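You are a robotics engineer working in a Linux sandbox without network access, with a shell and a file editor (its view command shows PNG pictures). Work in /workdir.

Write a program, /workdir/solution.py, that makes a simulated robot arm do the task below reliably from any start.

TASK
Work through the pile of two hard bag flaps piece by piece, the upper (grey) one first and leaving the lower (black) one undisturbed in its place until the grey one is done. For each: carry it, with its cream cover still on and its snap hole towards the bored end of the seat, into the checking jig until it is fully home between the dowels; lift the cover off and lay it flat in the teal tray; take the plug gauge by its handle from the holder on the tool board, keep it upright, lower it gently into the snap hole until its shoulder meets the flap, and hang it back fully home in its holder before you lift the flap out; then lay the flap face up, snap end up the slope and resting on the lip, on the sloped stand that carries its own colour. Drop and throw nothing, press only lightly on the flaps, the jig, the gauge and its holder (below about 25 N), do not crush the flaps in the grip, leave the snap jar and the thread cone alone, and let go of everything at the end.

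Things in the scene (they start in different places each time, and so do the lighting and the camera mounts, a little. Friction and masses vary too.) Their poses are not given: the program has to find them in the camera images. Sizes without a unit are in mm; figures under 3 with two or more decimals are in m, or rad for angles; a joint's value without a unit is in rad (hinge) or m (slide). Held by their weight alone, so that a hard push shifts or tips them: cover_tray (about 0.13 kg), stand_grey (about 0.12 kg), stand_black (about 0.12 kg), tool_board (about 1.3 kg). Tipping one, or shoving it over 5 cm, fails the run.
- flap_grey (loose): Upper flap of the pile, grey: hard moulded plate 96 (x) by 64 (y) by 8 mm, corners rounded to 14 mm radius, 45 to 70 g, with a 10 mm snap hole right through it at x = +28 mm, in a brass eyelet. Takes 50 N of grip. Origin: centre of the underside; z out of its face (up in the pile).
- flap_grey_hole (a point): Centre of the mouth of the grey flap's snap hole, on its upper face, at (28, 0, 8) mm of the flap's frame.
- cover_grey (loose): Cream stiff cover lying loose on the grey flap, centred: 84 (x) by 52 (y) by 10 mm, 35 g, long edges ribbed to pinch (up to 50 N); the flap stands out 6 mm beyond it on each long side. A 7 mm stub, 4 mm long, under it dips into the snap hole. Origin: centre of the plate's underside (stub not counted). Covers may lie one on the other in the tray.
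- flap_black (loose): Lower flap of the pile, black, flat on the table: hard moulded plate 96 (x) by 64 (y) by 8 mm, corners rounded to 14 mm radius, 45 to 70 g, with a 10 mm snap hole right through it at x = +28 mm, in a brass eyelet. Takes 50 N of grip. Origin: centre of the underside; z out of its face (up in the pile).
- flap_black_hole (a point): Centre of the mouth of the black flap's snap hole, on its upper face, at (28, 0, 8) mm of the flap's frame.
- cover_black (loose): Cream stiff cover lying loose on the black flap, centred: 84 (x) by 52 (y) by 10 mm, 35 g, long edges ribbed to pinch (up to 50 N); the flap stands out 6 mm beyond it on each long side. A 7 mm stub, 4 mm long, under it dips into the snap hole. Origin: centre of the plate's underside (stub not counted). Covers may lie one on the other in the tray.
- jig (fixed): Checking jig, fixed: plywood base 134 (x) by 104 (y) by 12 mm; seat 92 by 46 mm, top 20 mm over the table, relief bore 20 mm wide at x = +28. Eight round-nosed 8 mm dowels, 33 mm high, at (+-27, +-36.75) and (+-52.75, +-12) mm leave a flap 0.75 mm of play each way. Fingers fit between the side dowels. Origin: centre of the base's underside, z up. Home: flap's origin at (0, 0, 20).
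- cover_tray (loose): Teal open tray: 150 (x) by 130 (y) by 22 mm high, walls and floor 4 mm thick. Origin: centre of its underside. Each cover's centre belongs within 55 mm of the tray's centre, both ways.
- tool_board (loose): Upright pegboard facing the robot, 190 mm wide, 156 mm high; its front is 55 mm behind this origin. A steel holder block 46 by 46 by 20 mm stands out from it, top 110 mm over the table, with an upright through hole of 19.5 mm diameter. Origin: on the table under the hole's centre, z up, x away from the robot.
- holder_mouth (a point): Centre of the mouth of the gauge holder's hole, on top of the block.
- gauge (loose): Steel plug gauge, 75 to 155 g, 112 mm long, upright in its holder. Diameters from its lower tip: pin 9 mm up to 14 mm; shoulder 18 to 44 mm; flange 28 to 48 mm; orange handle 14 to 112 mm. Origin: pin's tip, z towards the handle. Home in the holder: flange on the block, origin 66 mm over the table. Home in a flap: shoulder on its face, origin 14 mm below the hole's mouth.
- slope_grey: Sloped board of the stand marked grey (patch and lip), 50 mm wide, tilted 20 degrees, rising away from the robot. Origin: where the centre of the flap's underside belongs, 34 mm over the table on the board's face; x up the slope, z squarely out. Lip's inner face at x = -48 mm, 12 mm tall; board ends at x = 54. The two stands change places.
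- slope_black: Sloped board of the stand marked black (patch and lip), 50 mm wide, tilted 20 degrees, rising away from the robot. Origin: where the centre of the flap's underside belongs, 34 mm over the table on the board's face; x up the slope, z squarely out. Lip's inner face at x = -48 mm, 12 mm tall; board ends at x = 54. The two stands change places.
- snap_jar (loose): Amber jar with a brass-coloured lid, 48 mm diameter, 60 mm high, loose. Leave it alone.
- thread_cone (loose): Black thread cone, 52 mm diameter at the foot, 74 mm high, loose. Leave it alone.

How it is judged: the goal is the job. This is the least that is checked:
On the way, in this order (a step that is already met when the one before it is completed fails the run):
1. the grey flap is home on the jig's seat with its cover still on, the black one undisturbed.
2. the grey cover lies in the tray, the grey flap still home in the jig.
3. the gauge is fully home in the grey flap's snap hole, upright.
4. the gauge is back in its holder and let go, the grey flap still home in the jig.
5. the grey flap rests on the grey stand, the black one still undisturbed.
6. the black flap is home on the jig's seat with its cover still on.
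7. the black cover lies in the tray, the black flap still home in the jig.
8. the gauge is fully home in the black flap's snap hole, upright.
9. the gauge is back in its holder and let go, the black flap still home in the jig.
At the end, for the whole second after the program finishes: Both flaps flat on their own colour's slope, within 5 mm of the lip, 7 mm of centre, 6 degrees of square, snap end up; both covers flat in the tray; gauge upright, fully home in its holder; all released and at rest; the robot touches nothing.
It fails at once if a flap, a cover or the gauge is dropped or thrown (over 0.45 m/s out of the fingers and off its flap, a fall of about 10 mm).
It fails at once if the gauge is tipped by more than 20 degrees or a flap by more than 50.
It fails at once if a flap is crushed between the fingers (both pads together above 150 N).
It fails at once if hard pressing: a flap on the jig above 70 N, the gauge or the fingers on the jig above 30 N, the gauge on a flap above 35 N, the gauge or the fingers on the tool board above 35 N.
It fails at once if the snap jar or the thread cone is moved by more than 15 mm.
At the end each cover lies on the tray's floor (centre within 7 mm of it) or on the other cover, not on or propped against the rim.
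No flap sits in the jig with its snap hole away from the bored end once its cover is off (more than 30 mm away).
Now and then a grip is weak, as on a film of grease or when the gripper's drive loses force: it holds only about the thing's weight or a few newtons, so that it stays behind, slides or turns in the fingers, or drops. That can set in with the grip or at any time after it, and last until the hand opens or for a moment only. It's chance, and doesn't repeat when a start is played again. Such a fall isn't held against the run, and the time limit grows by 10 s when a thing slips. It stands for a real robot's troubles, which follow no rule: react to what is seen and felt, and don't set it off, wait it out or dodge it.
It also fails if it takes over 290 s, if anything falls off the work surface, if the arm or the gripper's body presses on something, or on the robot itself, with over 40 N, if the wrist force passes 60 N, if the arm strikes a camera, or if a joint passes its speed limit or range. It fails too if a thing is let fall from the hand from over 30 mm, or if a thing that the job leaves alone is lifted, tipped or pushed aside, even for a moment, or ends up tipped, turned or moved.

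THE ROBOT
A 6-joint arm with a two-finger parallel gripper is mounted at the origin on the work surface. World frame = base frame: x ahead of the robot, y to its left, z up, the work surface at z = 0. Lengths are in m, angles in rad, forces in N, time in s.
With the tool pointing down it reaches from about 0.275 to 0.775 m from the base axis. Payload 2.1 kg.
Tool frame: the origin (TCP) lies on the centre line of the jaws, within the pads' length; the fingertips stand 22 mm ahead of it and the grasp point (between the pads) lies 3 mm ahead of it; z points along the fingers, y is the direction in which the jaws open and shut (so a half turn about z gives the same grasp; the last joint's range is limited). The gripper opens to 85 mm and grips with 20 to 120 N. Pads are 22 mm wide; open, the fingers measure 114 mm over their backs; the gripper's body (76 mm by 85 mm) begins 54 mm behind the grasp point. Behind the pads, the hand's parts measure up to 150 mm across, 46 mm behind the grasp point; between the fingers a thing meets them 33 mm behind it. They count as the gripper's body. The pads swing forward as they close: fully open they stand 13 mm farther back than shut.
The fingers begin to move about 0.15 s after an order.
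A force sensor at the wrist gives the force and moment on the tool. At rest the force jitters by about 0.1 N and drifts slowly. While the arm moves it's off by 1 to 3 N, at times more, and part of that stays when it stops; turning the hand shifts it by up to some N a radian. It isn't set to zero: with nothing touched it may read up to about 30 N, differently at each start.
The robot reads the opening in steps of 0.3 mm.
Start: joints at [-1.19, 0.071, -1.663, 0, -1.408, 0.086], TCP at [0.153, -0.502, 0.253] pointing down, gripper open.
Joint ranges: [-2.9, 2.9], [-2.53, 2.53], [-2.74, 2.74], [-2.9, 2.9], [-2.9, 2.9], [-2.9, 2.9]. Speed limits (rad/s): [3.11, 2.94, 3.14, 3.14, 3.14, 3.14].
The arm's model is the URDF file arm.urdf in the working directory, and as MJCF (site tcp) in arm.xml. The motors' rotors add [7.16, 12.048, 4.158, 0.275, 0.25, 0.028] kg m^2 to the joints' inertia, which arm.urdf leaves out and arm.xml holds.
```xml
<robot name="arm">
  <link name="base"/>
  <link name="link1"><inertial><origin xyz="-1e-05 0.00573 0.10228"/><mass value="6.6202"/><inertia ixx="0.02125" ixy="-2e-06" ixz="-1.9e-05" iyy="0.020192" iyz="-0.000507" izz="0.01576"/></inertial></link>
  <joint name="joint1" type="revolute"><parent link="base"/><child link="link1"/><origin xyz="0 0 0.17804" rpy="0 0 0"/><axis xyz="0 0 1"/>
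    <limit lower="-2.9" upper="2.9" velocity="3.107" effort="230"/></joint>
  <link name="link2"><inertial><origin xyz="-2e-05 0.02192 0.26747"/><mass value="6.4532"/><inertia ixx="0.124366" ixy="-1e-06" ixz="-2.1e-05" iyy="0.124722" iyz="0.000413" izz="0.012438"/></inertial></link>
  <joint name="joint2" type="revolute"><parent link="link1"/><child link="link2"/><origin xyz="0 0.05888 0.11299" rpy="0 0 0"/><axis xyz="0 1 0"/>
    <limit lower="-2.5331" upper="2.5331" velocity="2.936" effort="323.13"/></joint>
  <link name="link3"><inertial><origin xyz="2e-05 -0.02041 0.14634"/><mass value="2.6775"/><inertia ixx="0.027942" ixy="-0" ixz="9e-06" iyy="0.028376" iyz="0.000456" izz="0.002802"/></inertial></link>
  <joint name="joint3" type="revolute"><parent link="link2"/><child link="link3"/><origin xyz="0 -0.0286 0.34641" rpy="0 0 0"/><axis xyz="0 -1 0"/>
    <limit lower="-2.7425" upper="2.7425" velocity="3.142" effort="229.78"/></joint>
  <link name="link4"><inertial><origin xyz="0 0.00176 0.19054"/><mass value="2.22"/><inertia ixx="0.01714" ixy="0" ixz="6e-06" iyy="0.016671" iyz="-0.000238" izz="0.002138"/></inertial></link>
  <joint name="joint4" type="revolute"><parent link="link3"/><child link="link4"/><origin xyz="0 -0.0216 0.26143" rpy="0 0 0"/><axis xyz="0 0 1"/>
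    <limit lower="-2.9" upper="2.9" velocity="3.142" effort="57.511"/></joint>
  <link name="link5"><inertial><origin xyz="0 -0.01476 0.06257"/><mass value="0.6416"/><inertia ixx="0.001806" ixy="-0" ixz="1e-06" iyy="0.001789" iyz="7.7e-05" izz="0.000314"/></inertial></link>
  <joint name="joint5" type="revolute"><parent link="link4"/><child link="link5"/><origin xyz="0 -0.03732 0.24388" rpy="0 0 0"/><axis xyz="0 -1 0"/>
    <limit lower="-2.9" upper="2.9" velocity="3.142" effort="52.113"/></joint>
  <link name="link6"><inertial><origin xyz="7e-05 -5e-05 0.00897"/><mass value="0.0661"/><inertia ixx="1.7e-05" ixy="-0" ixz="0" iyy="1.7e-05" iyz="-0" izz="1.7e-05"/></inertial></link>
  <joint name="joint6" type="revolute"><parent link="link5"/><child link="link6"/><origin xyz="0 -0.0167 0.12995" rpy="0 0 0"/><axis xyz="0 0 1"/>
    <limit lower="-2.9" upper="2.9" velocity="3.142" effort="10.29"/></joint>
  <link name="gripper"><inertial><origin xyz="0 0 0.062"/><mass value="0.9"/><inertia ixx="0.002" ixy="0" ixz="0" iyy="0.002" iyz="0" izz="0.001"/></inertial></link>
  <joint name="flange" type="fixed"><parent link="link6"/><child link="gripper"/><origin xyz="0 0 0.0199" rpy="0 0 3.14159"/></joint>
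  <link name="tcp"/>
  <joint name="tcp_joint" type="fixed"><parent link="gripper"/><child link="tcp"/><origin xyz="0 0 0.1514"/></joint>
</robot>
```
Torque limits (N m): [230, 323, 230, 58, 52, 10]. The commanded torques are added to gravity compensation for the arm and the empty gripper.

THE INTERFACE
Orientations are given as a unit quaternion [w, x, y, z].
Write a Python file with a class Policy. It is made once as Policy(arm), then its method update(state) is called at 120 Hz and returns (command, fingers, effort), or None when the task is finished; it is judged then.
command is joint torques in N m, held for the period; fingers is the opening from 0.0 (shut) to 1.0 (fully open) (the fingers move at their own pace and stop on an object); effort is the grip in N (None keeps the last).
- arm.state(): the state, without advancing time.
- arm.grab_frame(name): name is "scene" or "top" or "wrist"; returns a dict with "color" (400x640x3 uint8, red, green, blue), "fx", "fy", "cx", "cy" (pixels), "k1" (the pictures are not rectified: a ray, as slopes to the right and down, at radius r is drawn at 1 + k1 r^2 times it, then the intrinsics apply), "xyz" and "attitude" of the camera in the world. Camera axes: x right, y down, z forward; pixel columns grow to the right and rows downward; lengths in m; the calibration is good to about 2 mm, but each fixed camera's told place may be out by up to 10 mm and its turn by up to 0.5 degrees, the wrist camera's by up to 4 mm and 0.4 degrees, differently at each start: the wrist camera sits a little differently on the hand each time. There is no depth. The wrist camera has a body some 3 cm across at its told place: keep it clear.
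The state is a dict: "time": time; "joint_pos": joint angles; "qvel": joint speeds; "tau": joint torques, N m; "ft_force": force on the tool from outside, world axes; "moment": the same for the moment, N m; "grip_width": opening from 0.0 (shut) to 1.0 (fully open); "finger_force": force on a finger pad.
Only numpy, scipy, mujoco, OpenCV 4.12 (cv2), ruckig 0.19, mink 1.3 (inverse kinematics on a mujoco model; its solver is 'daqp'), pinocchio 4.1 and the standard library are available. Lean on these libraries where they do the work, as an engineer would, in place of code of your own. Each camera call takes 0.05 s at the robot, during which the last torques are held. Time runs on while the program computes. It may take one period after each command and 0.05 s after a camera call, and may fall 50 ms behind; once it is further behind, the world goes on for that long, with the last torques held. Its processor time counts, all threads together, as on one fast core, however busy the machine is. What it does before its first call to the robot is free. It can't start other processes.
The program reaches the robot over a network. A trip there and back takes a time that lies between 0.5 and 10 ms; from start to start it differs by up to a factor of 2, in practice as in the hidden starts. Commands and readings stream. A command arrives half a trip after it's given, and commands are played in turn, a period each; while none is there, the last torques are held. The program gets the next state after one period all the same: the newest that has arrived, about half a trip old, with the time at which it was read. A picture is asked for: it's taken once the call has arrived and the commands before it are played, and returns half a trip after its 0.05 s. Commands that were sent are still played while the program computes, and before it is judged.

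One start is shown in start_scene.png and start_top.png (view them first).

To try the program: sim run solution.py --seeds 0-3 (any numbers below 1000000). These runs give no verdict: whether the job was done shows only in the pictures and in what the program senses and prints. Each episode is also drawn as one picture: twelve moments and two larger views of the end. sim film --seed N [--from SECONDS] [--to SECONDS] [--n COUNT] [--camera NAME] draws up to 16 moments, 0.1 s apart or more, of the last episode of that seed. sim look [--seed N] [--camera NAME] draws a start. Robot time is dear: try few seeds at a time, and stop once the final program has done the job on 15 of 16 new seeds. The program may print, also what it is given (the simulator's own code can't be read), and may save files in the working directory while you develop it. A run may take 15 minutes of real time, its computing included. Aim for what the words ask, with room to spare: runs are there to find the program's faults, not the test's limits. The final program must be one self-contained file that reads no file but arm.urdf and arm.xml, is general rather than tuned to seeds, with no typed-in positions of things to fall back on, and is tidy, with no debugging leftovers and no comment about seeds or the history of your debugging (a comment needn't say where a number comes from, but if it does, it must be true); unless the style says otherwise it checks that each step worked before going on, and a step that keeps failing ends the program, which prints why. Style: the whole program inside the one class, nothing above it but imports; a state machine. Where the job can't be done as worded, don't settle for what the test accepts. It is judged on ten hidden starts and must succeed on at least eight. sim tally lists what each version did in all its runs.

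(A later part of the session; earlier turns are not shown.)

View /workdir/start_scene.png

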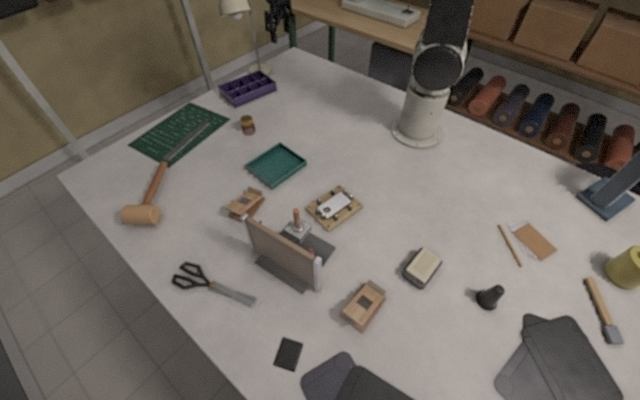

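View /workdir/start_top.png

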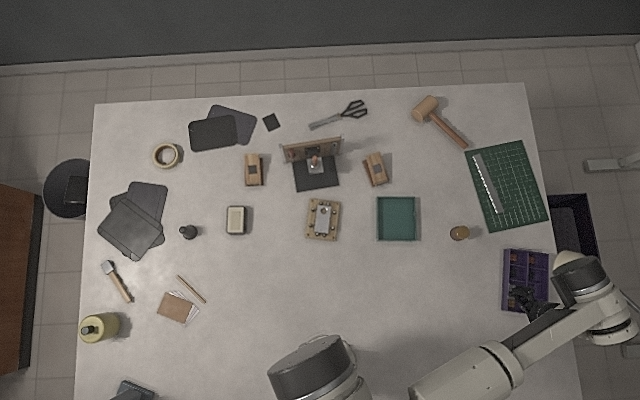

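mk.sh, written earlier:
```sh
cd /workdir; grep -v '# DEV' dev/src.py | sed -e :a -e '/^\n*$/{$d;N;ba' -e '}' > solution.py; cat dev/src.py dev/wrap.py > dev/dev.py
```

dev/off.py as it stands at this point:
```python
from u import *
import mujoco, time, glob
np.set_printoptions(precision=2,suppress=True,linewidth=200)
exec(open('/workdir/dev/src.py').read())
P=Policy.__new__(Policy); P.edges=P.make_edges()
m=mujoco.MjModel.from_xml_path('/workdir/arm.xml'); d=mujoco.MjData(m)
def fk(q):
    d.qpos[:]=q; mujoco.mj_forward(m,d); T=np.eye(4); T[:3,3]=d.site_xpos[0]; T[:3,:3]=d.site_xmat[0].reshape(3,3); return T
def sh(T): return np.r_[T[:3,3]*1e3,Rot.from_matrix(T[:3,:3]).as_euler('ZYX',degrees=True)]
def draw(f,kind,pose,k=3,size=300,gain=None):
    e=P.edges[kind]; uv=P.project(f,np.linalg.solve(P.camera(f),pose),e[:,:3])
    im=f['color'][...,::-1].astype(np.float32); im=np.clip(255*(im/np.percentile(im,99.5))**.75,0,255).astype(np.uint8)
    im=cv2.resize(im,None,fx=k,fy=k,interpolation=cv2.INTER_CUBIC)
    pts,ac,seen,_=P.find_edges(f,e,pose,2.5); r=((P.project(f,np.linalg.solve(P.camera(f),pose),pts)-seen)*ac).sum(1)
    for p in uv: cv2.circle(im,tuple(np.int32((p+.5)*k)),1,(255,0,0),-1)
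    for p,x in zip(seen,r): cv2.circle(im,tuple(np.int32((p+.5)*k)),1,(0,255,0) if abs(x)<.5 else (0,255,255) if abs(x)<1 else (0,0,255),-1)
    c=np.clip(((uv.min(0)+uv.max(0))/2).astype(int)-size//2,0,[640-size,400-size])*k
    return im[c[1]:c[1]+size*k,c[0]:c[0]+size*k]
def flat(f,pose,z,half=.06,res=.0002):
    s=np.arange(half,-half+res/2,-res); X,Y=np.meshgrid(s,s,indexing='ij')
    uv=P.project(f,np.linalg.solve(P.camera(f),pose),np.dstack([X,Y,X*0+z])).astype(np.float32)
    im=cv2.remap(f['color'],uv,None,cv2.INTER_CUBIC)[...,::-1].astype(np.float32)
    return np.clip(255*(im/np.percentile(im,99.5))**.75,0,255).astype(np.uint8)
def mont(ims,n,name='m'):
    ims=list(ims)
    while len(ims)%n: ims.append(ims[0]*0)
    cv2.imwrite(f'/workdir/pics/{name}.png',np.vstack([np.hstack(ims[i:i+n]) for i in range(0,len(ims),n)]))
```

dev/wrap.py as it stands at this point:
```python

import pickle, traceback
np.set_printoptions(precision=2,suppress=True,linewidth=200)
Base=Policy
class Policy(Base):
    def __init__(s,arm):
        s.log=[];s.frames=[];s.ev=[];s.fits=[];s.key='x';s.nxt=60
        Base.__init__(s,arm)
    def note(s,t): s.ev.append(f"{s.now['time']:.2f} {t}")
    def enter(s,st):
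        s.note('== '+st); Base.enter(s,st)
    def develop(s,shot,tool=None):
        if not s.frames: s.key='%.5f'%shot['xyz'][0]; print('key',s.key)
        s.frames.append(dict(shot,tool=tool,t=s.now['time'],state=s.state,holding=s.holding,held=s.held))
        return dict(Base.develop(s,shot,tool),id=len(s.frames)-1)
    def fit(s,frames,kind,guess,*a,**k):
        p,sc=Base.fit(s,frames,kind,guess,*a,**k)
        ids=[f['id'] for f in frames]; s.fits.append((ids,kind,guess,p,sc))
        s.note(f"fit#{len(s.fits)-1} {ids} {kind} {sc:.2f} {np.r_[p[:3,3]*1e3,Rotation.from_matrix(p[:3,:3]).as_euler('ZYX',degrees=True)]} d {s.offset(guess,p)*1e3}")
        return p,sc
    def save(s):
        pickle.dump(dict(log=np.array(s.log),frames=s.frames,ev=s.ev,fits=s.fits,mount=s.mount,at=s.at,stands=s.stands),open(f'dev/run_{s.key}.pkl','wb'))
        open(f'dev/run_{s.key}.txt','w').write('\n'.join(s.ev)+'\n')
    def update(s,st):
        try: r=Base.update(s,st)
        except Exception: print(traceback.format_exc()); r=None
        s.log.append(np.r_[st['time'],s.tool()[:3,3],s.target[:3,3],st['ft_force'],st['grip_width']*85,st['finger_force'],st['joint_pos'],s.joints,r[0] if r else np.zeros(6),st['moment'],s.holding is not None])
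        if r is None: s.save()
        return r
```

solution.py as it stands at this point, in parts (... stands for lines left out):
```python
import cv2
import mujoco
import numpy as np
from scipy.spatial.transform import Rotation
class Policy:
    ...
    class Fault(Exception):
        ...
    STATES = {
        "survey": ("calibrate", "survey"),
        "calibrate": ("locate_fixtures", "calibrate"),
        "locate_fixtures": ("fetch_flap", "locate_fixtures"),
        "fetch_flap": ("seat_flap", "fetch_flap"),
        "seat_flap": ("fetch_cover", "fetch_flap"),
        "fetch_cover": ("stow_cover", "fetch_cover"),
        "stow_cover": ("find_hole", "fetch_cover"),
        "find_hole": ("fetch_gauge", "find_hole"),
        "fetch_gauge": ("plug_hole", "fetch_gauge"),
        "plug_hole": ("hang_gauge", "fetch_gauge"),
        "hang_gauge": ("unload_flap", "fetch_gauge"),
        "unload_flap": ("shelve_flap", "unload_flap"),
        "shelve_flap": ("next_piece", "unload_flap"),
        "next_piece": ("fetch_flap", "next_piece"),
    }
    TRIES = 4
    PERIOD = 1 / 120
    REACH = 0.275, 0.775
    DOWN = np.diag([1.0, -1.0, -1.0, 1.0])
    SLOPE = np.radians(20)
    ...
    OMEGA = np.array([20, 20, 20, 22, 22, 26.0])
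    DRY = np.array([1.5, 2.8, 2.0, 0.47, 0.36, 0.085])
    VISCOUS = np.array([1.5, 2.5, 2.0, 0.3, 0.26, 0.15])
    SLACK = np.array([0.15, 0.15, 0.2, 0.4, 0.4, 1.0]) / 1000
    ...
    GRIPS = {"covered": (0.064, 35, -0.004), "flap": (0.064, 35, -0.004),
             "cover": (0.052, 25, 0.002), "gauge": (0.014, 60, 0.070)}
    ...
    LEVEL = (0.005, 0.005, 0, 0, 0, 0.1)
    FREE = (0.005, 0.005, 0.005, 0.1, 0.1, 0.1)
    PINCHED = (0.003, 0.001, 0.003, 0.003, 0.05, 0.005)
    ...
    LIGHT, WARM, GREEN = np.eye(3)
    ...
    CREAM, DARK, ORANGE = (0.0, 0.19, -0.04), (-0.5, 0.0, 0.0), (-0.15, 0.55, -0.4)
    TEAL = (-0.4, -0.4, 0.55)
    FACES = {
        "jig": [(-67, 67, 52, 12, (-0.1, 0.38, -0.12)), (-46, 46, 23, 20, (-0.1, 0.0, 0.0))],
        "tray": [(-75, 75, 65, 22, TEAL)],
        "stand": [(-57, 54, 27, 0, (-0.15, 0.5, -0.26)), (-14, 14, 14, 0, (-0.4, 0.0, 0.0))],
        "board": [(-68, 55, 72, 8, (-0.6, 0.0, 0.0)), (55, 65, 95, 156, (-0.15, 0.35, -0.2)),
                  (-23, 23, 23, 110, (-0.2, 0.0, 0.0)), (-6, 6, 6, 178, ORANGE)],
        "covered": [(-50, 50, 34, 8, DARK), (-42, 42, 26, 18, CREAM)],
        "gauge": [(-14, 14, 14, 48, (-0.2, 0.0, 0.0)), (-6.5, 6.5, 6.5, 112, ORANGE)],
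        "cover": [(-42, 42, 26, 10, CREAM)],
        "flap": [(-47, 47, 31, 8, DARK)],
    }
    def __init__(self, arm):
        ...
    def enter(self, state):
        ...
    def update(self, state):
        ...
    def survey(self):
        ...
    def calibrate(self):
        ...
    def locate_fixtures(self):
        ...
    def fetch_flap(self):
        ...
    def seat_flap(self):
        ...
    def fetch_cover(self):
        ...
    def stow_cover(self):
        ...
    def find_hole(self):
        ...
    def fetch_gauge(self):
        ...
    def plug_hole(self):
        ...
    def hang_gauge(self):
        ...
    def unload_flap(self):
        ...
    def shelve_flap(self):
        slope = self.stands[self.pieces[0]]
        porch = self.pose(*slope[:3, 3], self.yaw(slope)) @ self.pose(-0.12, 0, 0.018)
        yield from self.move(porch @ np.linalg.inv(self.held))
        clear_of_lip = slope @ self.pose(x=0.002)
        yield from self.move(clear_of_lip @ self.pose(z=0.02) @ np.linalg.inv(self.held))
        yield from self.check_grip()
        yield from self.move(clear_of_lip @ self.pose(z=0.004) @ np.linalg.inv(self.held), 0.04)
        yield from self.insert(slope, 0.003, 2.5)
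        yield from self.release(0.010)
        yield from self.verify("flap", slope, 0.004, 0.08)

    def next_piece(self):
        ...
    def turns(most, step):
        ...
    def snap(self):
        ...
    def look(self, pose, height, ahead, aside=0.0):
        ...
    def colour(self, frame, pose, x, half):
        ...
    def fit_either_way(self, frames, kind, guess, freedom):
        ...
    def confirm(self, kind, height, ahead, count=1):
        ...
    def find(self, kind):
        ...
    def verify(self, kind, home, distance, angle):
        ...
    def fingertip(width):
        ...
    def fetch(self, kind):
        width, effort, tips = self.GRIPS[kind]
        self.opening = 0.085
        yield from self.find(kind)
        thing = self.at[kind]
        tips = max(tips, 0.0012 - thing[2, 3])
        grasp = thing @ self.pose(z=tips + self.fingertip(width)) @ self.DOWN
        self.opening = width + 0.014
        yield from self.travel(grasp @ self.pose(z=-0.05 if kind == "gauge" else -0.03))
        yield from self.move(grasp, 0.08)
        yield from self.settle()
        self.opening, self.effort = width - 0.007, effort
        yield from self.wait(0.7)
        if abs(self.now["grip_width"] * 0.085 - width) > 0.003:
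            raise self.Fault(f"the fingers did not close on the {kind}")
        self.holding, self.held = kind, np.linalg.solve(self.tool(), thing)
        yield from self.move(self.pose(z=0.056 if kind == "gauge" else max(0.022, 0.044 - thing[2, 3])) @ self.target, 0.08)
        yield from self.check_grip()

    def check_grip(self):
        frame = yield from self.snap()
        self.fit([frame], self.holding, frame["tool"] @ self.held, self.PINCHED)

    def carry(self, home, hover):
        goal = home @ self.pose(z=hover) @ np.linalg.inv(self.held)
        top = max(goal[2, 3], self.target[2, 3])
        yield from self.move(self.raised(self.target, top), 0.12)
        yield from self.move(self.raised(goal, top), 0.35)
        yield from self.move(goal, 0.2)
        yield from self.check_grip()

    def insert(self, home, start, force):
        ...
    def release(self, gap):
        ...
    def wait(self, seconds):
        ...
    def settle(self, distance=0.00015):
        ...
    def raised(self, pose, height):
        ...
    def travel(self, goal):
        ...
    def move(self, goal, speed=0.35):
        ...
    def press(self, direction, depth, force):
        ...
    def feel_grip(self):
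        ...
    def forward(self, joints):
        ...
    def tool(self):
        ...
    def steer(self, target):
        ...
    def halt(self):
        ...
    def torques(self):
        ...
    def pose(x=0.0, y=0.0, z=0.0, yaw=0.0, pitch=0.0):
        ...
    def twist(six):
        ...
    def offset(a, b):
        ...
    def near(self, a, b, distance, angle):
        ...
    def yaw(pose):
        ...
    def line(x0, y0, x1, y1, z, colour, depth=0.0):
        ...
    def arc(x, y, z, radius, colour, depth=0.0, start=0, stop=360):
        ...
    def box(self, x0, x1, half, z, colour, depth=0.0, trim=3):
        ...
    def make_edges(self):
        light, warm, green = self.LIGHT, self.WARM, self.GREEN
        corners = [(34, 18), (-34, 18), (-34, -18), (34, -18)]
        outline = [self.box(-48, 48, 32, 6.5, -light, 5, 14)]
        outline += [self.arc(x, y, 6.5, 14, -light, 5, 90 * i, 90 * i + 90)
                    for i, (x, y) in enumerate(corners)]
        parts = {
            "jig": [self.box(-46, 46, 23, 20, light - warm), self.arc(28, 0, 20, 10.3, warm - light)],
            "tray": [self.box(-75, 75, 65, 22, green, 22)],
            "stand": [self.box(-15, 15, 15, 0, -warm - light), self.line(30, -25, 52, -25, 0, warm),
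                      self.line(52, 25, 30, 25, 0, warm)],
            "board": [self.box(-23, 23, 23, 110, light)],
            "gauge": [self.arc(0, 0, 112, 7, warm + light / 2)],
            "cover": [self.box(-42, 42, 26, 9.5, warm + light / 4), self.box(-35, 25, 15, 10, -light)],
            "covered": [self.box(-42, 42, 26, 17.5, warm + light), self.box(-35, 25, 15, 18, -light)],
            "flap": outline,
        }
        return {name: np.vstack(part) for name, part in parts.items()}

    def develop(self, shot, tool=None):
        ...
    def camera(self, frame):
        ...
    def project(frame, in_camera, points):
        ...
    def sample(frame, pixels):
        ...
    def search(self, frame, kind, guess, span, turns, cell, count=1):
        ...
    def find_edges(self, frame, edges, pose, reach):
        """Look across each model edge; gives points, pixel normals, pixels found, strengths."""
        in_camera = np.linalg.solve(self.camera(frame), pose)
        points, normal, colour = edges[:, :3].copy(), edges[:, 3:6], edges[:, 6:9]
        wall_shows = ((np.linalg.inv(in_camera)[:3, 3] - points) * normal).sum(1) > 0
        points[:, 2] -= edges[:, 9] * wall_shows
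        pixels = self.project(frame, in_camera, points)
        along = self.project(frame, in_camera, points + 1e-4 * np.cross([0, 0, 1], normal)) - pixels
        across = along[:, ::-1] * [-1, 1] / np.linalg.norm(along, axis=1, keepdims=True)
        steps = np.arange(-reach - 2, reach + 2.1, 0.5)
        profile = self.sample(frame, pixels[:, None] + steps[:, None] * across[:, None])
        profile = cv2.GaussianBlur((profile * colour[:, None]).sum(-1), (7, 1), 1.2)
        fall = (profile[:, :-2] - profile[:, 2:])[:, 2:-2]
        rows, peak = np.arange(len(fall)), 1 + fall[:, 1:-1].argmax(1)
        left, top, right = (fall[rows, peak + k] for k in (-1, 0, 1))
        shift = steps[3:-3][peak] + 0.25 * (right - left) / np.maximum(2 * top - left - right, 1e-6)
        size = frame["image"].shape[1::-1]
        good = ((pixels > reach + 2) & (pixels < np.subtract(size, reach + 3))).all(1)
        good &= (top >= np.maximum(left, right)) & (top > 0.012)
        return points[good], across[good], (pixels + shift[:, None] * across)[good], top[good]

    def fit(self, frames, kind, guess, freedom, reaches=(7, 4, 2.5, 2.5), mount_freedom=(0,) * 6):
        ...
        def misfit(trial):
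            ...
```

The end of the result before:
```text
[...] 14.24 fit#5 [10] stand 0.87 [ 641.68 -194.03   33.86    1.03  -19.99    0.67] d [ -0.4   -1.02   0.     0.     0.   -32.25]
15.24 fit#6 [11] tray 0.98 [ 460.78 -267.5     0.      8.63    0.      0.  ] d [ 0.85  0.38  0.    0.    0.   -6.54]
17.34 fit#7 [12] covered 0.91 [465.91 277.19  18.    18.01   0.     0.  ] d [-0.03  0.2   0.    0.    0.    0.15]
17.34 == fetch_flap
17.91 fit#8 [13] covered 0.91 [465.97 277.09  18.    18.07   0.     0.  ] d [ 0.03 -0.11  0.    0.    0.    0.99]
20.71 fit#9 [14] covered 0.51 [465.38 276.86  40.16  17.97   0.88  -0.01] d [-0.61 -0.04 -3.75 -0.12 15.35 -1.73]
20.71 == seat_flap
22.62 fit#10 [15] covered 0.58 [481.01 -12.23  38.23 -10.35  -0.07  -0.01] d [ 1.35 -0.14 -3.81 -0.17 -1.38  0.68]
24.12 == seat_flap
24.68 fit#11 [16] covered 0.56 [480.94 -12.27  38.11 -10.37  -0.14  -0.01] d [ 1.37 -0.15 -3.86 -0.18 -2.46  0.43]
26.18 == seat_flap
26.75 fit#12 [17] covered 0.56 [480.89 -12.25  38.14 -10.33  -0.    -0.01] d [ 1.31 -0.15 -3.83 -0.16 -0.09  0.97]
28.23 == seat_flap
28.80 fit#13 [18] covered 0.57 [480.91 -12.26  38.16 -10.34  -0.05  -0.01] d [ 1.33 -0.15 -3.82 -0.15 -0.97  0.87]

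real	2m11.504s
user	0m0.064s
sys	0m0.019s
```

```bash
cd /workdir/dev; cat > v.py <<'E'
from off import *
import sys
def load(key):
    D=pickle.load(open(f'/workdir/dev/run_{key}.pkl','rb')); P.mount=D['mount']; D['F']=[P.develop(f,f['tool']) for f in D['frames']]; return D
if __name__=='__main__':
    D=load(sys.argv[1]); a=sys.argv[3:]
    if sys.argv[2]=='fit':
        mont([draw(D['F'][D['fits'][int(i)][0][-1]],D['fits'][int(i)][1],D['fits'][int(i)][3],2,300) for i in a],min(3,len(a)))
    if sys.argv[2]=='raw':
        mont([np.uint8(255*(D['F'][int(i)]['color'][...,::-1]/255)**.7) for i in a],min(3,len(a)))
    if sys.argv[2]=='log':
        L=D['log']; L=L[(L[:,0]>=float(a[0]))&(L[:,0]<=float(a[1]))]
        for r in L[::int(a[2])]: print('%.2f'%r[0],r[1:4]*1e3,'e',(r[1:4]-r[4:7])*1e3,'F',r[7:10]-L[0,7:10],'g',r[10:12])
E
python3 v.py 0.24586 log 19.1 20.8 5; python3 v.py 0.24586 log 22.9 24.2 6; python3 v.py 0.24586 fit 3 8 9 10
```

View /workdir/pics/m.png

```text
19.10 [465.94 277.12  30.65] e [-0.04  0.03  0.19] F [0. 0. 0.] g [78.11  0.  ]
19.14 [465.93 277.12  30.11] e [-0.04  0.03  0.08] F [-0.08 -0.4   0.21] g [78.11  0.  ]
19.18 [465.94 277.13  30.  ] e [-0.03  0.04  0.07] F [-0.26 -0.27  0.48] g [78.11  0.  ]
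19.23 [465.95 277.11  29.99] e [-0.03  0.02  0.06] F [-0.14 -0.27  0.45] g [78.11  0.  ]
19.27 [465.96 277.13  30.  ] e [-0.01  0.04  0.07] F [-0.21 -0.36  0.49] g [78.11  0.  ]
19.31 [465.95 277.12  30.  ] e [-0.03  0.03  0.07] F [ 0.03 -0.34  0.59] g [78.11  0.  ]
19.35 [465.96 277.12  30.01] e [-0.01  0.03  0.08] F [-0.1  -0.13  0.54] g [78.11  0.  ]
19.39 [465.95 277.13  30.  ] e [-0.02  0.04  0.06] F [-0.04 -0.24  0.5 ] g [78.11  0.  ]
19.43 [465.96 277.13  30.  ] e [-0.02  0.04  0.07] F [-0.13 -0.24  0.42] g [74.5  0. ]
19.48 [465.95 277.12  29.99] e [-0.03  0.03  0.06] F [-0.05 -0.15  0.5 ] g [68.83  0.  ]
19.52 [465.96 277.12  30.04] e [-0.01  0.02  0.1 ] F [-3.84  0.64 27.56] g [63.16 19.66]
19.56 [466.15 277.25  30.33] e [0.18 0.16 0.39] F [-0.95 -1.21  7.81] g [62.64 36.79]
19.60 [466.15 277.24  30.31] e [0.18 0.14 0.38] F [-0.83 -0.79  9.28] g [62.64 36.98]
19.64 [466.15 277.24  30.31] e [0.17 0.15 0.38] F [-0.81 -1.02  9.22] g [62.64 36.98]
19.68 [466.14 277.25  30.31] e [0.16 0.16 0.38] F [-0.93 -0.87  9.05] g [62.64 36.98]
19.73 [466.15 277.25  30.32] e [0.18 0.16 0.39] F [-0.92 -0.77  9.1 ] g [62.64 36.98]
19.77 [466.15 277.25  30.32] e [0.18 0.16 0.39] F [-0.93 -0.89  9.01] g [62.64 36.98]
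19.81 [466.14 277.23  30.3 ] e [0.17 0.14 0.37] F [-0.88 -1.    9.23] g [62.64 36.98]
19.85 [466.14 277.25  30.3 ] e [0.16 0.16 0.37] F [-0.86 -0.86  9.21] g [62.64 36.98]
19.89 [466.12 277.23  30.18] e [0.15 0.14 0.24] F [0.57 0.56 4.48] g [62.64 39.28]
19.93 [466.02 277.17  30.01] e [0.05 0.08 0.08] F [-0.47 -0.54 -0.64] g [63.16 19.79]
19.98 [465.83 277.02  29.8 ] e [-0.15 -0.07 -0.21] F [-0.5  -0.52  0.06] g [63.67  4.36]
20.02 [465.85 277.05  29.88] e [-0.12 -0.04 -0.57] F [-0.33 -0.44 -0.48] g [63.67  4.28]
20.06 [465.9  277.07  30.48] e [-0.08 -0.02 -1.01] F [-0.73 -0.14 -0.43] g [63.67  4.21]
20.10 [465.85 277.04  31.85] e [-0.13 -0.05 -1.36] F [-0.32  0.32 -0.98] g [63.67  4.06]
20.14 [465.78 276.99  34.03] e [-0.19 -0.1  -1.53] F [-0.56  0.   -0.96] g [62.38 44.5 ]
20.18 [465.76 276.98  36.91] e [-0.21 -0.12 -1.52] F [-0.22 -0.19 -0.67] g [62.38 44.34]
20.23 [465.79 276.99  40.22] e [-0.19 -0.1  -1.4 ] F [-0.04  0.47 -0.55] g [62.38 44.34]
20.27 [465.82 277.03  43.68] e [-0.15 -0.06 -1.22] F [ 0.67  0.36 -0.83] g [62.38 44.34]
20.31 [465.87 277.07  47.05] e [-0.1  -0.03 -0.99] F [-0.05 -0.06 -1.02] g [62.38 44.34]
20.35 [465.91 277.09  50.04] e [-0.06 -0.   -0.78] F [ 0.03 -0.09 -0.45] g [62.38 44.35]
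20.39 [465.95 277.12  52.52] e [-0.02  0.03 -0.53] F [ 0.19 -0.31 -0.08] g [62.38 44.35]
20.43 [465.97 277.12  54.31] e [-0.    0.03 -0.33] F [ 0.31  0.11 -0.85] g [62.38 44.35]
20.48 [465.97 277.14  55.4 ] e [-0.    0.04 -0.15] F [ 0.17 -0.38 -0.48] g [62.38 44.35]
20.52 [465.95 277.12  55.82] e [-0.02  0.03 -0.08] F [-0.1  -0.2  -0.23] g [62.38 44.35]
20.56 [465.95 277.12  55.86] e [-0.03  0.02 -0.08] F [-0.16 -0.48 -0.76] g [62.38 44.35]
20.60 [465.95 277.12  55.86] e [-0.02  0.03 -0.07] F [-0.15 -0.23 -0.59] g [62.38 44.35]
20.64 [465.96 277.12  55.87] e [-0.02  0.03 -0.06] F [ 0.   -0.3  -0.56] g [62.38 44.35]
20.74 [465.95 277.12  55.86] e [-0.02  0.04 -0.07] F [-0.01 -0.34 -0.43] g [62.38 44.35]
20.78 [465.96 277.09  55.86] e [-0.02  0.21 -0.07] F [-0.01 -0.29 -0.42] g [62.38 44.35]
22.90 [479.56 -11.83  46.79] e [-0.11  0.04 -0.17] F [0. 0. 0.] g [62.38 44.48]
22.95 [479.61 -11.84  46.89] e [-0.06  0.04 -0.06] F [-0.06  0.16  0.34] g [62.38 44.47]
23.00 [479.64 -11.83  46.9 ] e [-0.03  0.04  0.1 ] F [-0.27  0.04  0.44] g [62.38 44.47]
23.05 [479.67 -11.83  46.68] e [-0.01  0.05  0.2 ] F [-0.29  0.29  0.08] g [62.38 44.47]
23.10 [479.66 -11.82  46.33] e [-0.01  0.05  0.19] F [-0.36  0.2   0.06] g [62.38 44.47]
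23.15 [479.59 -11.83  45.92] e [-0.08  0.04  0.13] F [-0.4  -0.14  0.11] g [62.38 44.47]
23.20 [479.65 -11.83  45.6 ] e [-0.02  0.05  0.16] F [0.04 0.07 0.1 ] g [62.38 44.47]
23.25 [479.64 -11.83  45.23] e [-0.03  0.04  0.14] F [-0.14 -0.31  0.07] g [62.38 44.47]
23.30 [479.65 -11.83  44.87] e [-0.03  0.05  0.13] F [-0.16 -0.09  0.2 ] g [62.38 44.47]
23.35 [479.67 -11.83  44.54] e [0.   0.05 0.14] F [-0.4  -0.36  0.21] g [62.38 44.47]
23.40 [479.65 -11.83  44.17] e [-0.02  0.04  0.13] F [-0.26 -0.45 -0.08] g [62.38 44.48]
23.45 [479.67 -11.83  43.83] e [-0.01  0.04  0.14] F [-0.15 -0.01  0.12] g [62.38 44.48]
23.50 [479.66 -11.83  43.48] e [-0.02  0.04  0.14] F [-0.37 -0.16  0.03] g [62.38 44.47]
23.55 [479.64 -11.83  43.13] e [-0.03  0.04  0.13] F [-0.2  -0.06  0.11] g [62.38 44.47]
23.60 [479.69 -11.82  42.72] e [0.01 0.05 0.32] F [-0.13 -0.16  0.53] g [62.38 44.47]
23.65 [479.65 -11.83  41.82] e [-0.02  0.04  0.27] F [-0.63 -0.25  0.  ] g [62.38 44.48]
23.70 [479.62 -11.85  40.88] e [-0.05  0.03  0.22] F [-0.02 -0.09 -0.18] g [62.38 44.47]
23.75 [479.62 -11.84  39.98] e [-0.05  0.03  0.22] F [-0.33 -0.36 -0.04] g [62.38 44.48]
23.80 [479.62 -11.85  39.09] e [-0.05  0.03  0.23] F [-0.09 -0.54 -0.02] g [62.38 44.47]
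23.85 [479.63 -11.84  38.21] e [-0.05  0.03  0.25] F [ 0.   -0.61  0.17] g [62.38 44.47]
23.90 [479.62 -11.84  37.3 ] e [-0.05  0.03  0.24] F [-0.27 -0.32  0.06] g [62.38 44.48]
23.95 [479.63 -11.84  36.4 ] e [-0.05  0.04  0.24] F [-0.14  0.23 -0.09] g [62.38 44.47]
24.00 [479.63 -11.84  35.54] e [-0.05  0.03  0.1 ] F [-0.27  0.32 -0.48] g [62.38 44.48]
24.05 [479.64 -11.85  35.46] e [-0.03  0.03  0.1 ] F [-3.23  0.34 13.33] g [62.38 45.92]
24.10 [479.66 -11.84  35.48] e [-0.02  0.04  0.11] F [-3.19  0.1  11.52] g [62.38 45.69]
24.15 [479.65 -11.84  35.48] e [-0.03  0.03  0.01] F [-2.84  0.21 11.15] g [62.38 45.69]
24.20 [479.7  -11.84  35.93] e [ 0.03  0.04 -0.7 ] F [ 0.05 -0.36 -0.17] g [62.38 44.5 ]
```

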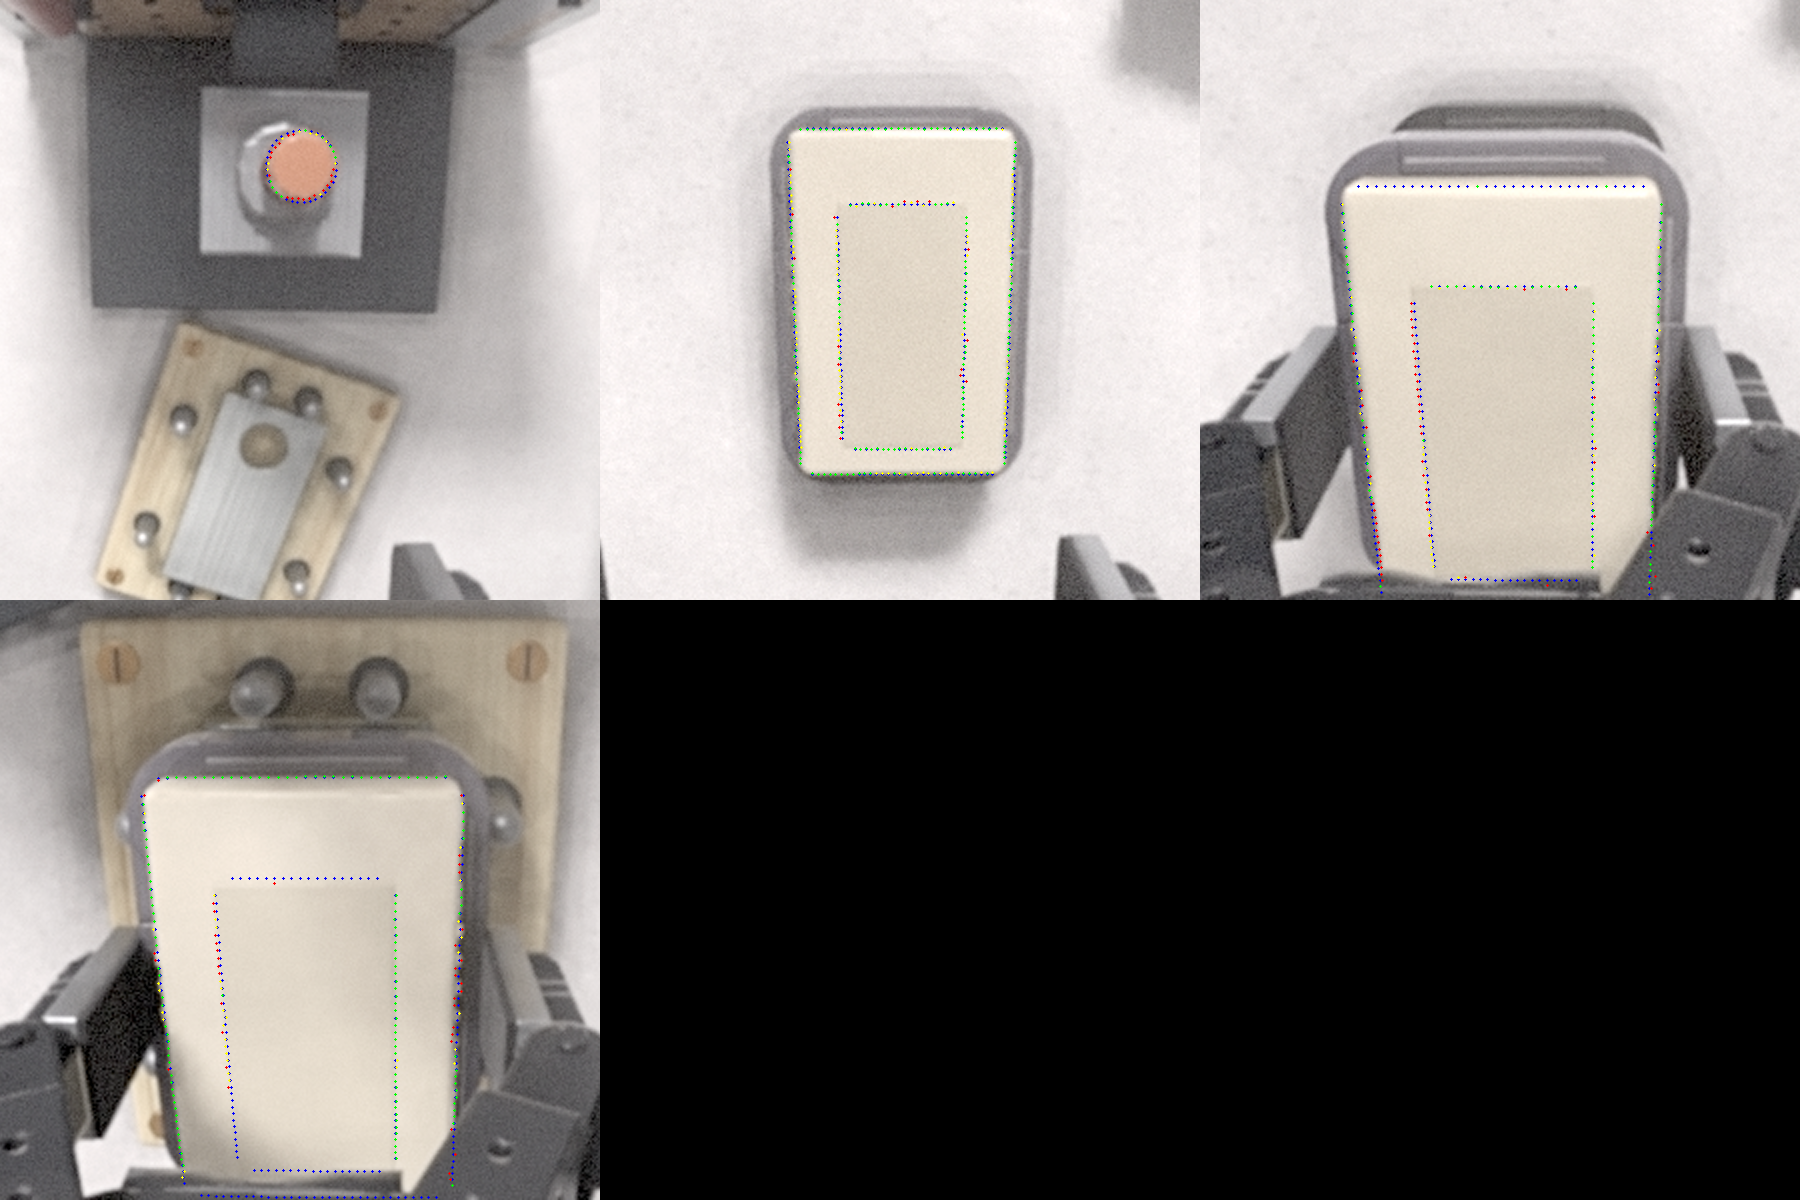

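```bash
cd /workdir/dev; cat > ed.py <<'E'
import re
s=open('/workdir/dev/src.py').read()
def rep(a,b):
    global s
    assert s.count(a)==1,(s.count(a),a); s=s.replace(a,b)
def meth(name,text):
    global s
    a=s.index(f'    def {name}('); m=re.search(r'\n\n(?=    (def |@|# ---))|\s*\Z',s[a:])
    s=s[:a]+text.strip('\n')+s[a+m.start():]
def save(): open('/workdir/dev/src.py','w').write(s)
E
python3 - <<'E'
from ed import *
rep("26, 9.5, warm + light / 4)","26, 8.5, warm + light / 4, np.inf)"); rep("26, 17.5, warm + light)","26, 16.5, warm + light, np.inf)")
rep("        points[:, 2] -= edges[:, 9] * wall_shows\n","""        unsure = wall_shows & np.isinf(edges[:, 9])
        points[:, 2] -= np.where(wall_shows & ~unsure, edges[:, 9], 0)
""")
rep("(top > 0.012)\n","(top > 0.012) & ~unsure\n")
rep("112, 7, warm + light / 2)","111.5, 6.8, warm + light / 2)")
rep("6.5, -light, 5, 14)","6.5, -light - warm, 5, 14)"); rep("14, -light, 5, 90","14, -light - warm, 5, 90")
rep("""        self.opening, self.effort = width - 0.007, effort
        yield from self.wait(0.7)
""","""        self.effort = effort
        for self.opening in np.linspace(width + 0.004, width - 0.007, 60):
            yield
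        yield from self.wait(0.3)
""")
meth('check_grip','''
    def check_grip(self):
        frame = yield from self.snap()
        pose, share = self.fit([frame], self.holding, frame["tool"] @ self.held, self.PINCHED)
        if self.holding != "gauge" and not self.near(pose, frame["tool"] @ self.held, 0.0015, 0.04):
            self.held = np.linalg.solve(frame["tool"], pose)
''')
save()
s=open('wrap.py').read()
s=s.replace("import pickle, traceback","import pickle, traceback, time").replace("s.note('== '+st)","s.note('== '+st+'  wall %.0f'%(time.time()-s.t0))").replace("s.nxt=60","s.t0=time.time()")
open('wrap.py','w').write(s)
E
sh mk.sh; cd ..; time sim run dev/dev.py --seeds 1; cat dev/run_*.txt
```

```text
seed 1: ran (30.64 s, 0.75 s of it while the program computed)
  peaks (forces smoothed over 0.04 s; joint_speed as a share of its limit): {'wrist_N': 51.78, 'joint_speed': 0.75}
  printed:
    key 0.24586
    20.2 s, grey flap, fetch_flap: the hand ran into something
    23.3 s, grey flap, fetch_flap: the hand ran into something
    26.3 s, grey flap, fetch_flap: the hand ran into something
    29.3 s, grey flap, fetch_flap: the hand ran into something
    Giving up: fetch_flap failed 4 times.
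seed 1 drawn, picture: /workdir/pics/film_28_1.png
1 run
0.00 == survey  wall 0
0.63 == calibrate  wall 6
11.00 fit#0 [4] jig 0.97 [477.23  -7.86   0.   -10.25   0.     0.  ] d [ 1.28 -0.12  0.    0.    0.   13.01]
11.00 fit#1 [4] jig 0.83 [477.24  -7.86   0.   169.75   0.     0.  ] d [-1.28  0.12  0.    0.   -0.   13.08]
11.00 fit#2 [2, 3, 4, 5, 6, 7] jig 0.96 [479.64 -11.91   0.   -10.38   0.     0.  ] d [ 3.09 -3.55  0.    0.    0.   -2.2 ]
11.00 == locate_fixtures  wall 46
11.62 fit#3 [8] gauge 0.86 [618.7   -0.31  66.     9.     0.     0.  ] d [-2.    2.03  0.    0.    0.    0.07]
12.68 fit#4 [9] stand 0.78 [625.34 223.72  33.76  -0.68 -20.     0.23] d [ -0.7   -1.28   0.    -0.    -0.   -11.21]
14.26 fit#5 [10] stand 0.88 [ 641.64 -194.03   33.85    1.19  -19.99    0.62] d [ -0.44  -1.01   0.     0.    -0.   -29.72]
15.26 fit#6 [11] tray 0.97 [ 460.84 -267.46    0.      8.66    0.      0.  ] d [ 0.91  0.4   0.    0.    0.   -5.85]
17.40 fit#7 [12] covered 0.92 [465.89 277.13  18.    18.04   0.     0.  ] d [-0.06  0.16  0.    0.    0.    0.67]
17.40 == fetch_flap  wall 71
18.02 fit#8 [13] covered 0.95 [465.92 277.05  18.    18.06   0.     0.  ] d [-0.   -0.08  0.    0.    0.    0.41]
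20.24 == fetch_flap  wall 82
21.05 fit#9 [14] covered 0.96 [458.83 279.47  18.    17.89   0.     0.  ] d [ 0.05  0.43  0.    0.    0.   -3.06]
23.27 == fetch_flap  wall 94
24.07 fit#10 [15] covered 0.96 [448.82 284.9   18.    17.32   0.     0.  ] d [ 0.13  0.42  0.    0.    0.   -9.82]
26.28 == fetch_flap  wall 106
27.09 fit#11 [16] covered 0.97 [437.68 291.03  18.    16.01   0.     0.  ] d [ -0.1    0.17   0.     0.     0.   -22.96]

real	2m9.505s
user	0m0.068s
sys	0m0.013s
```

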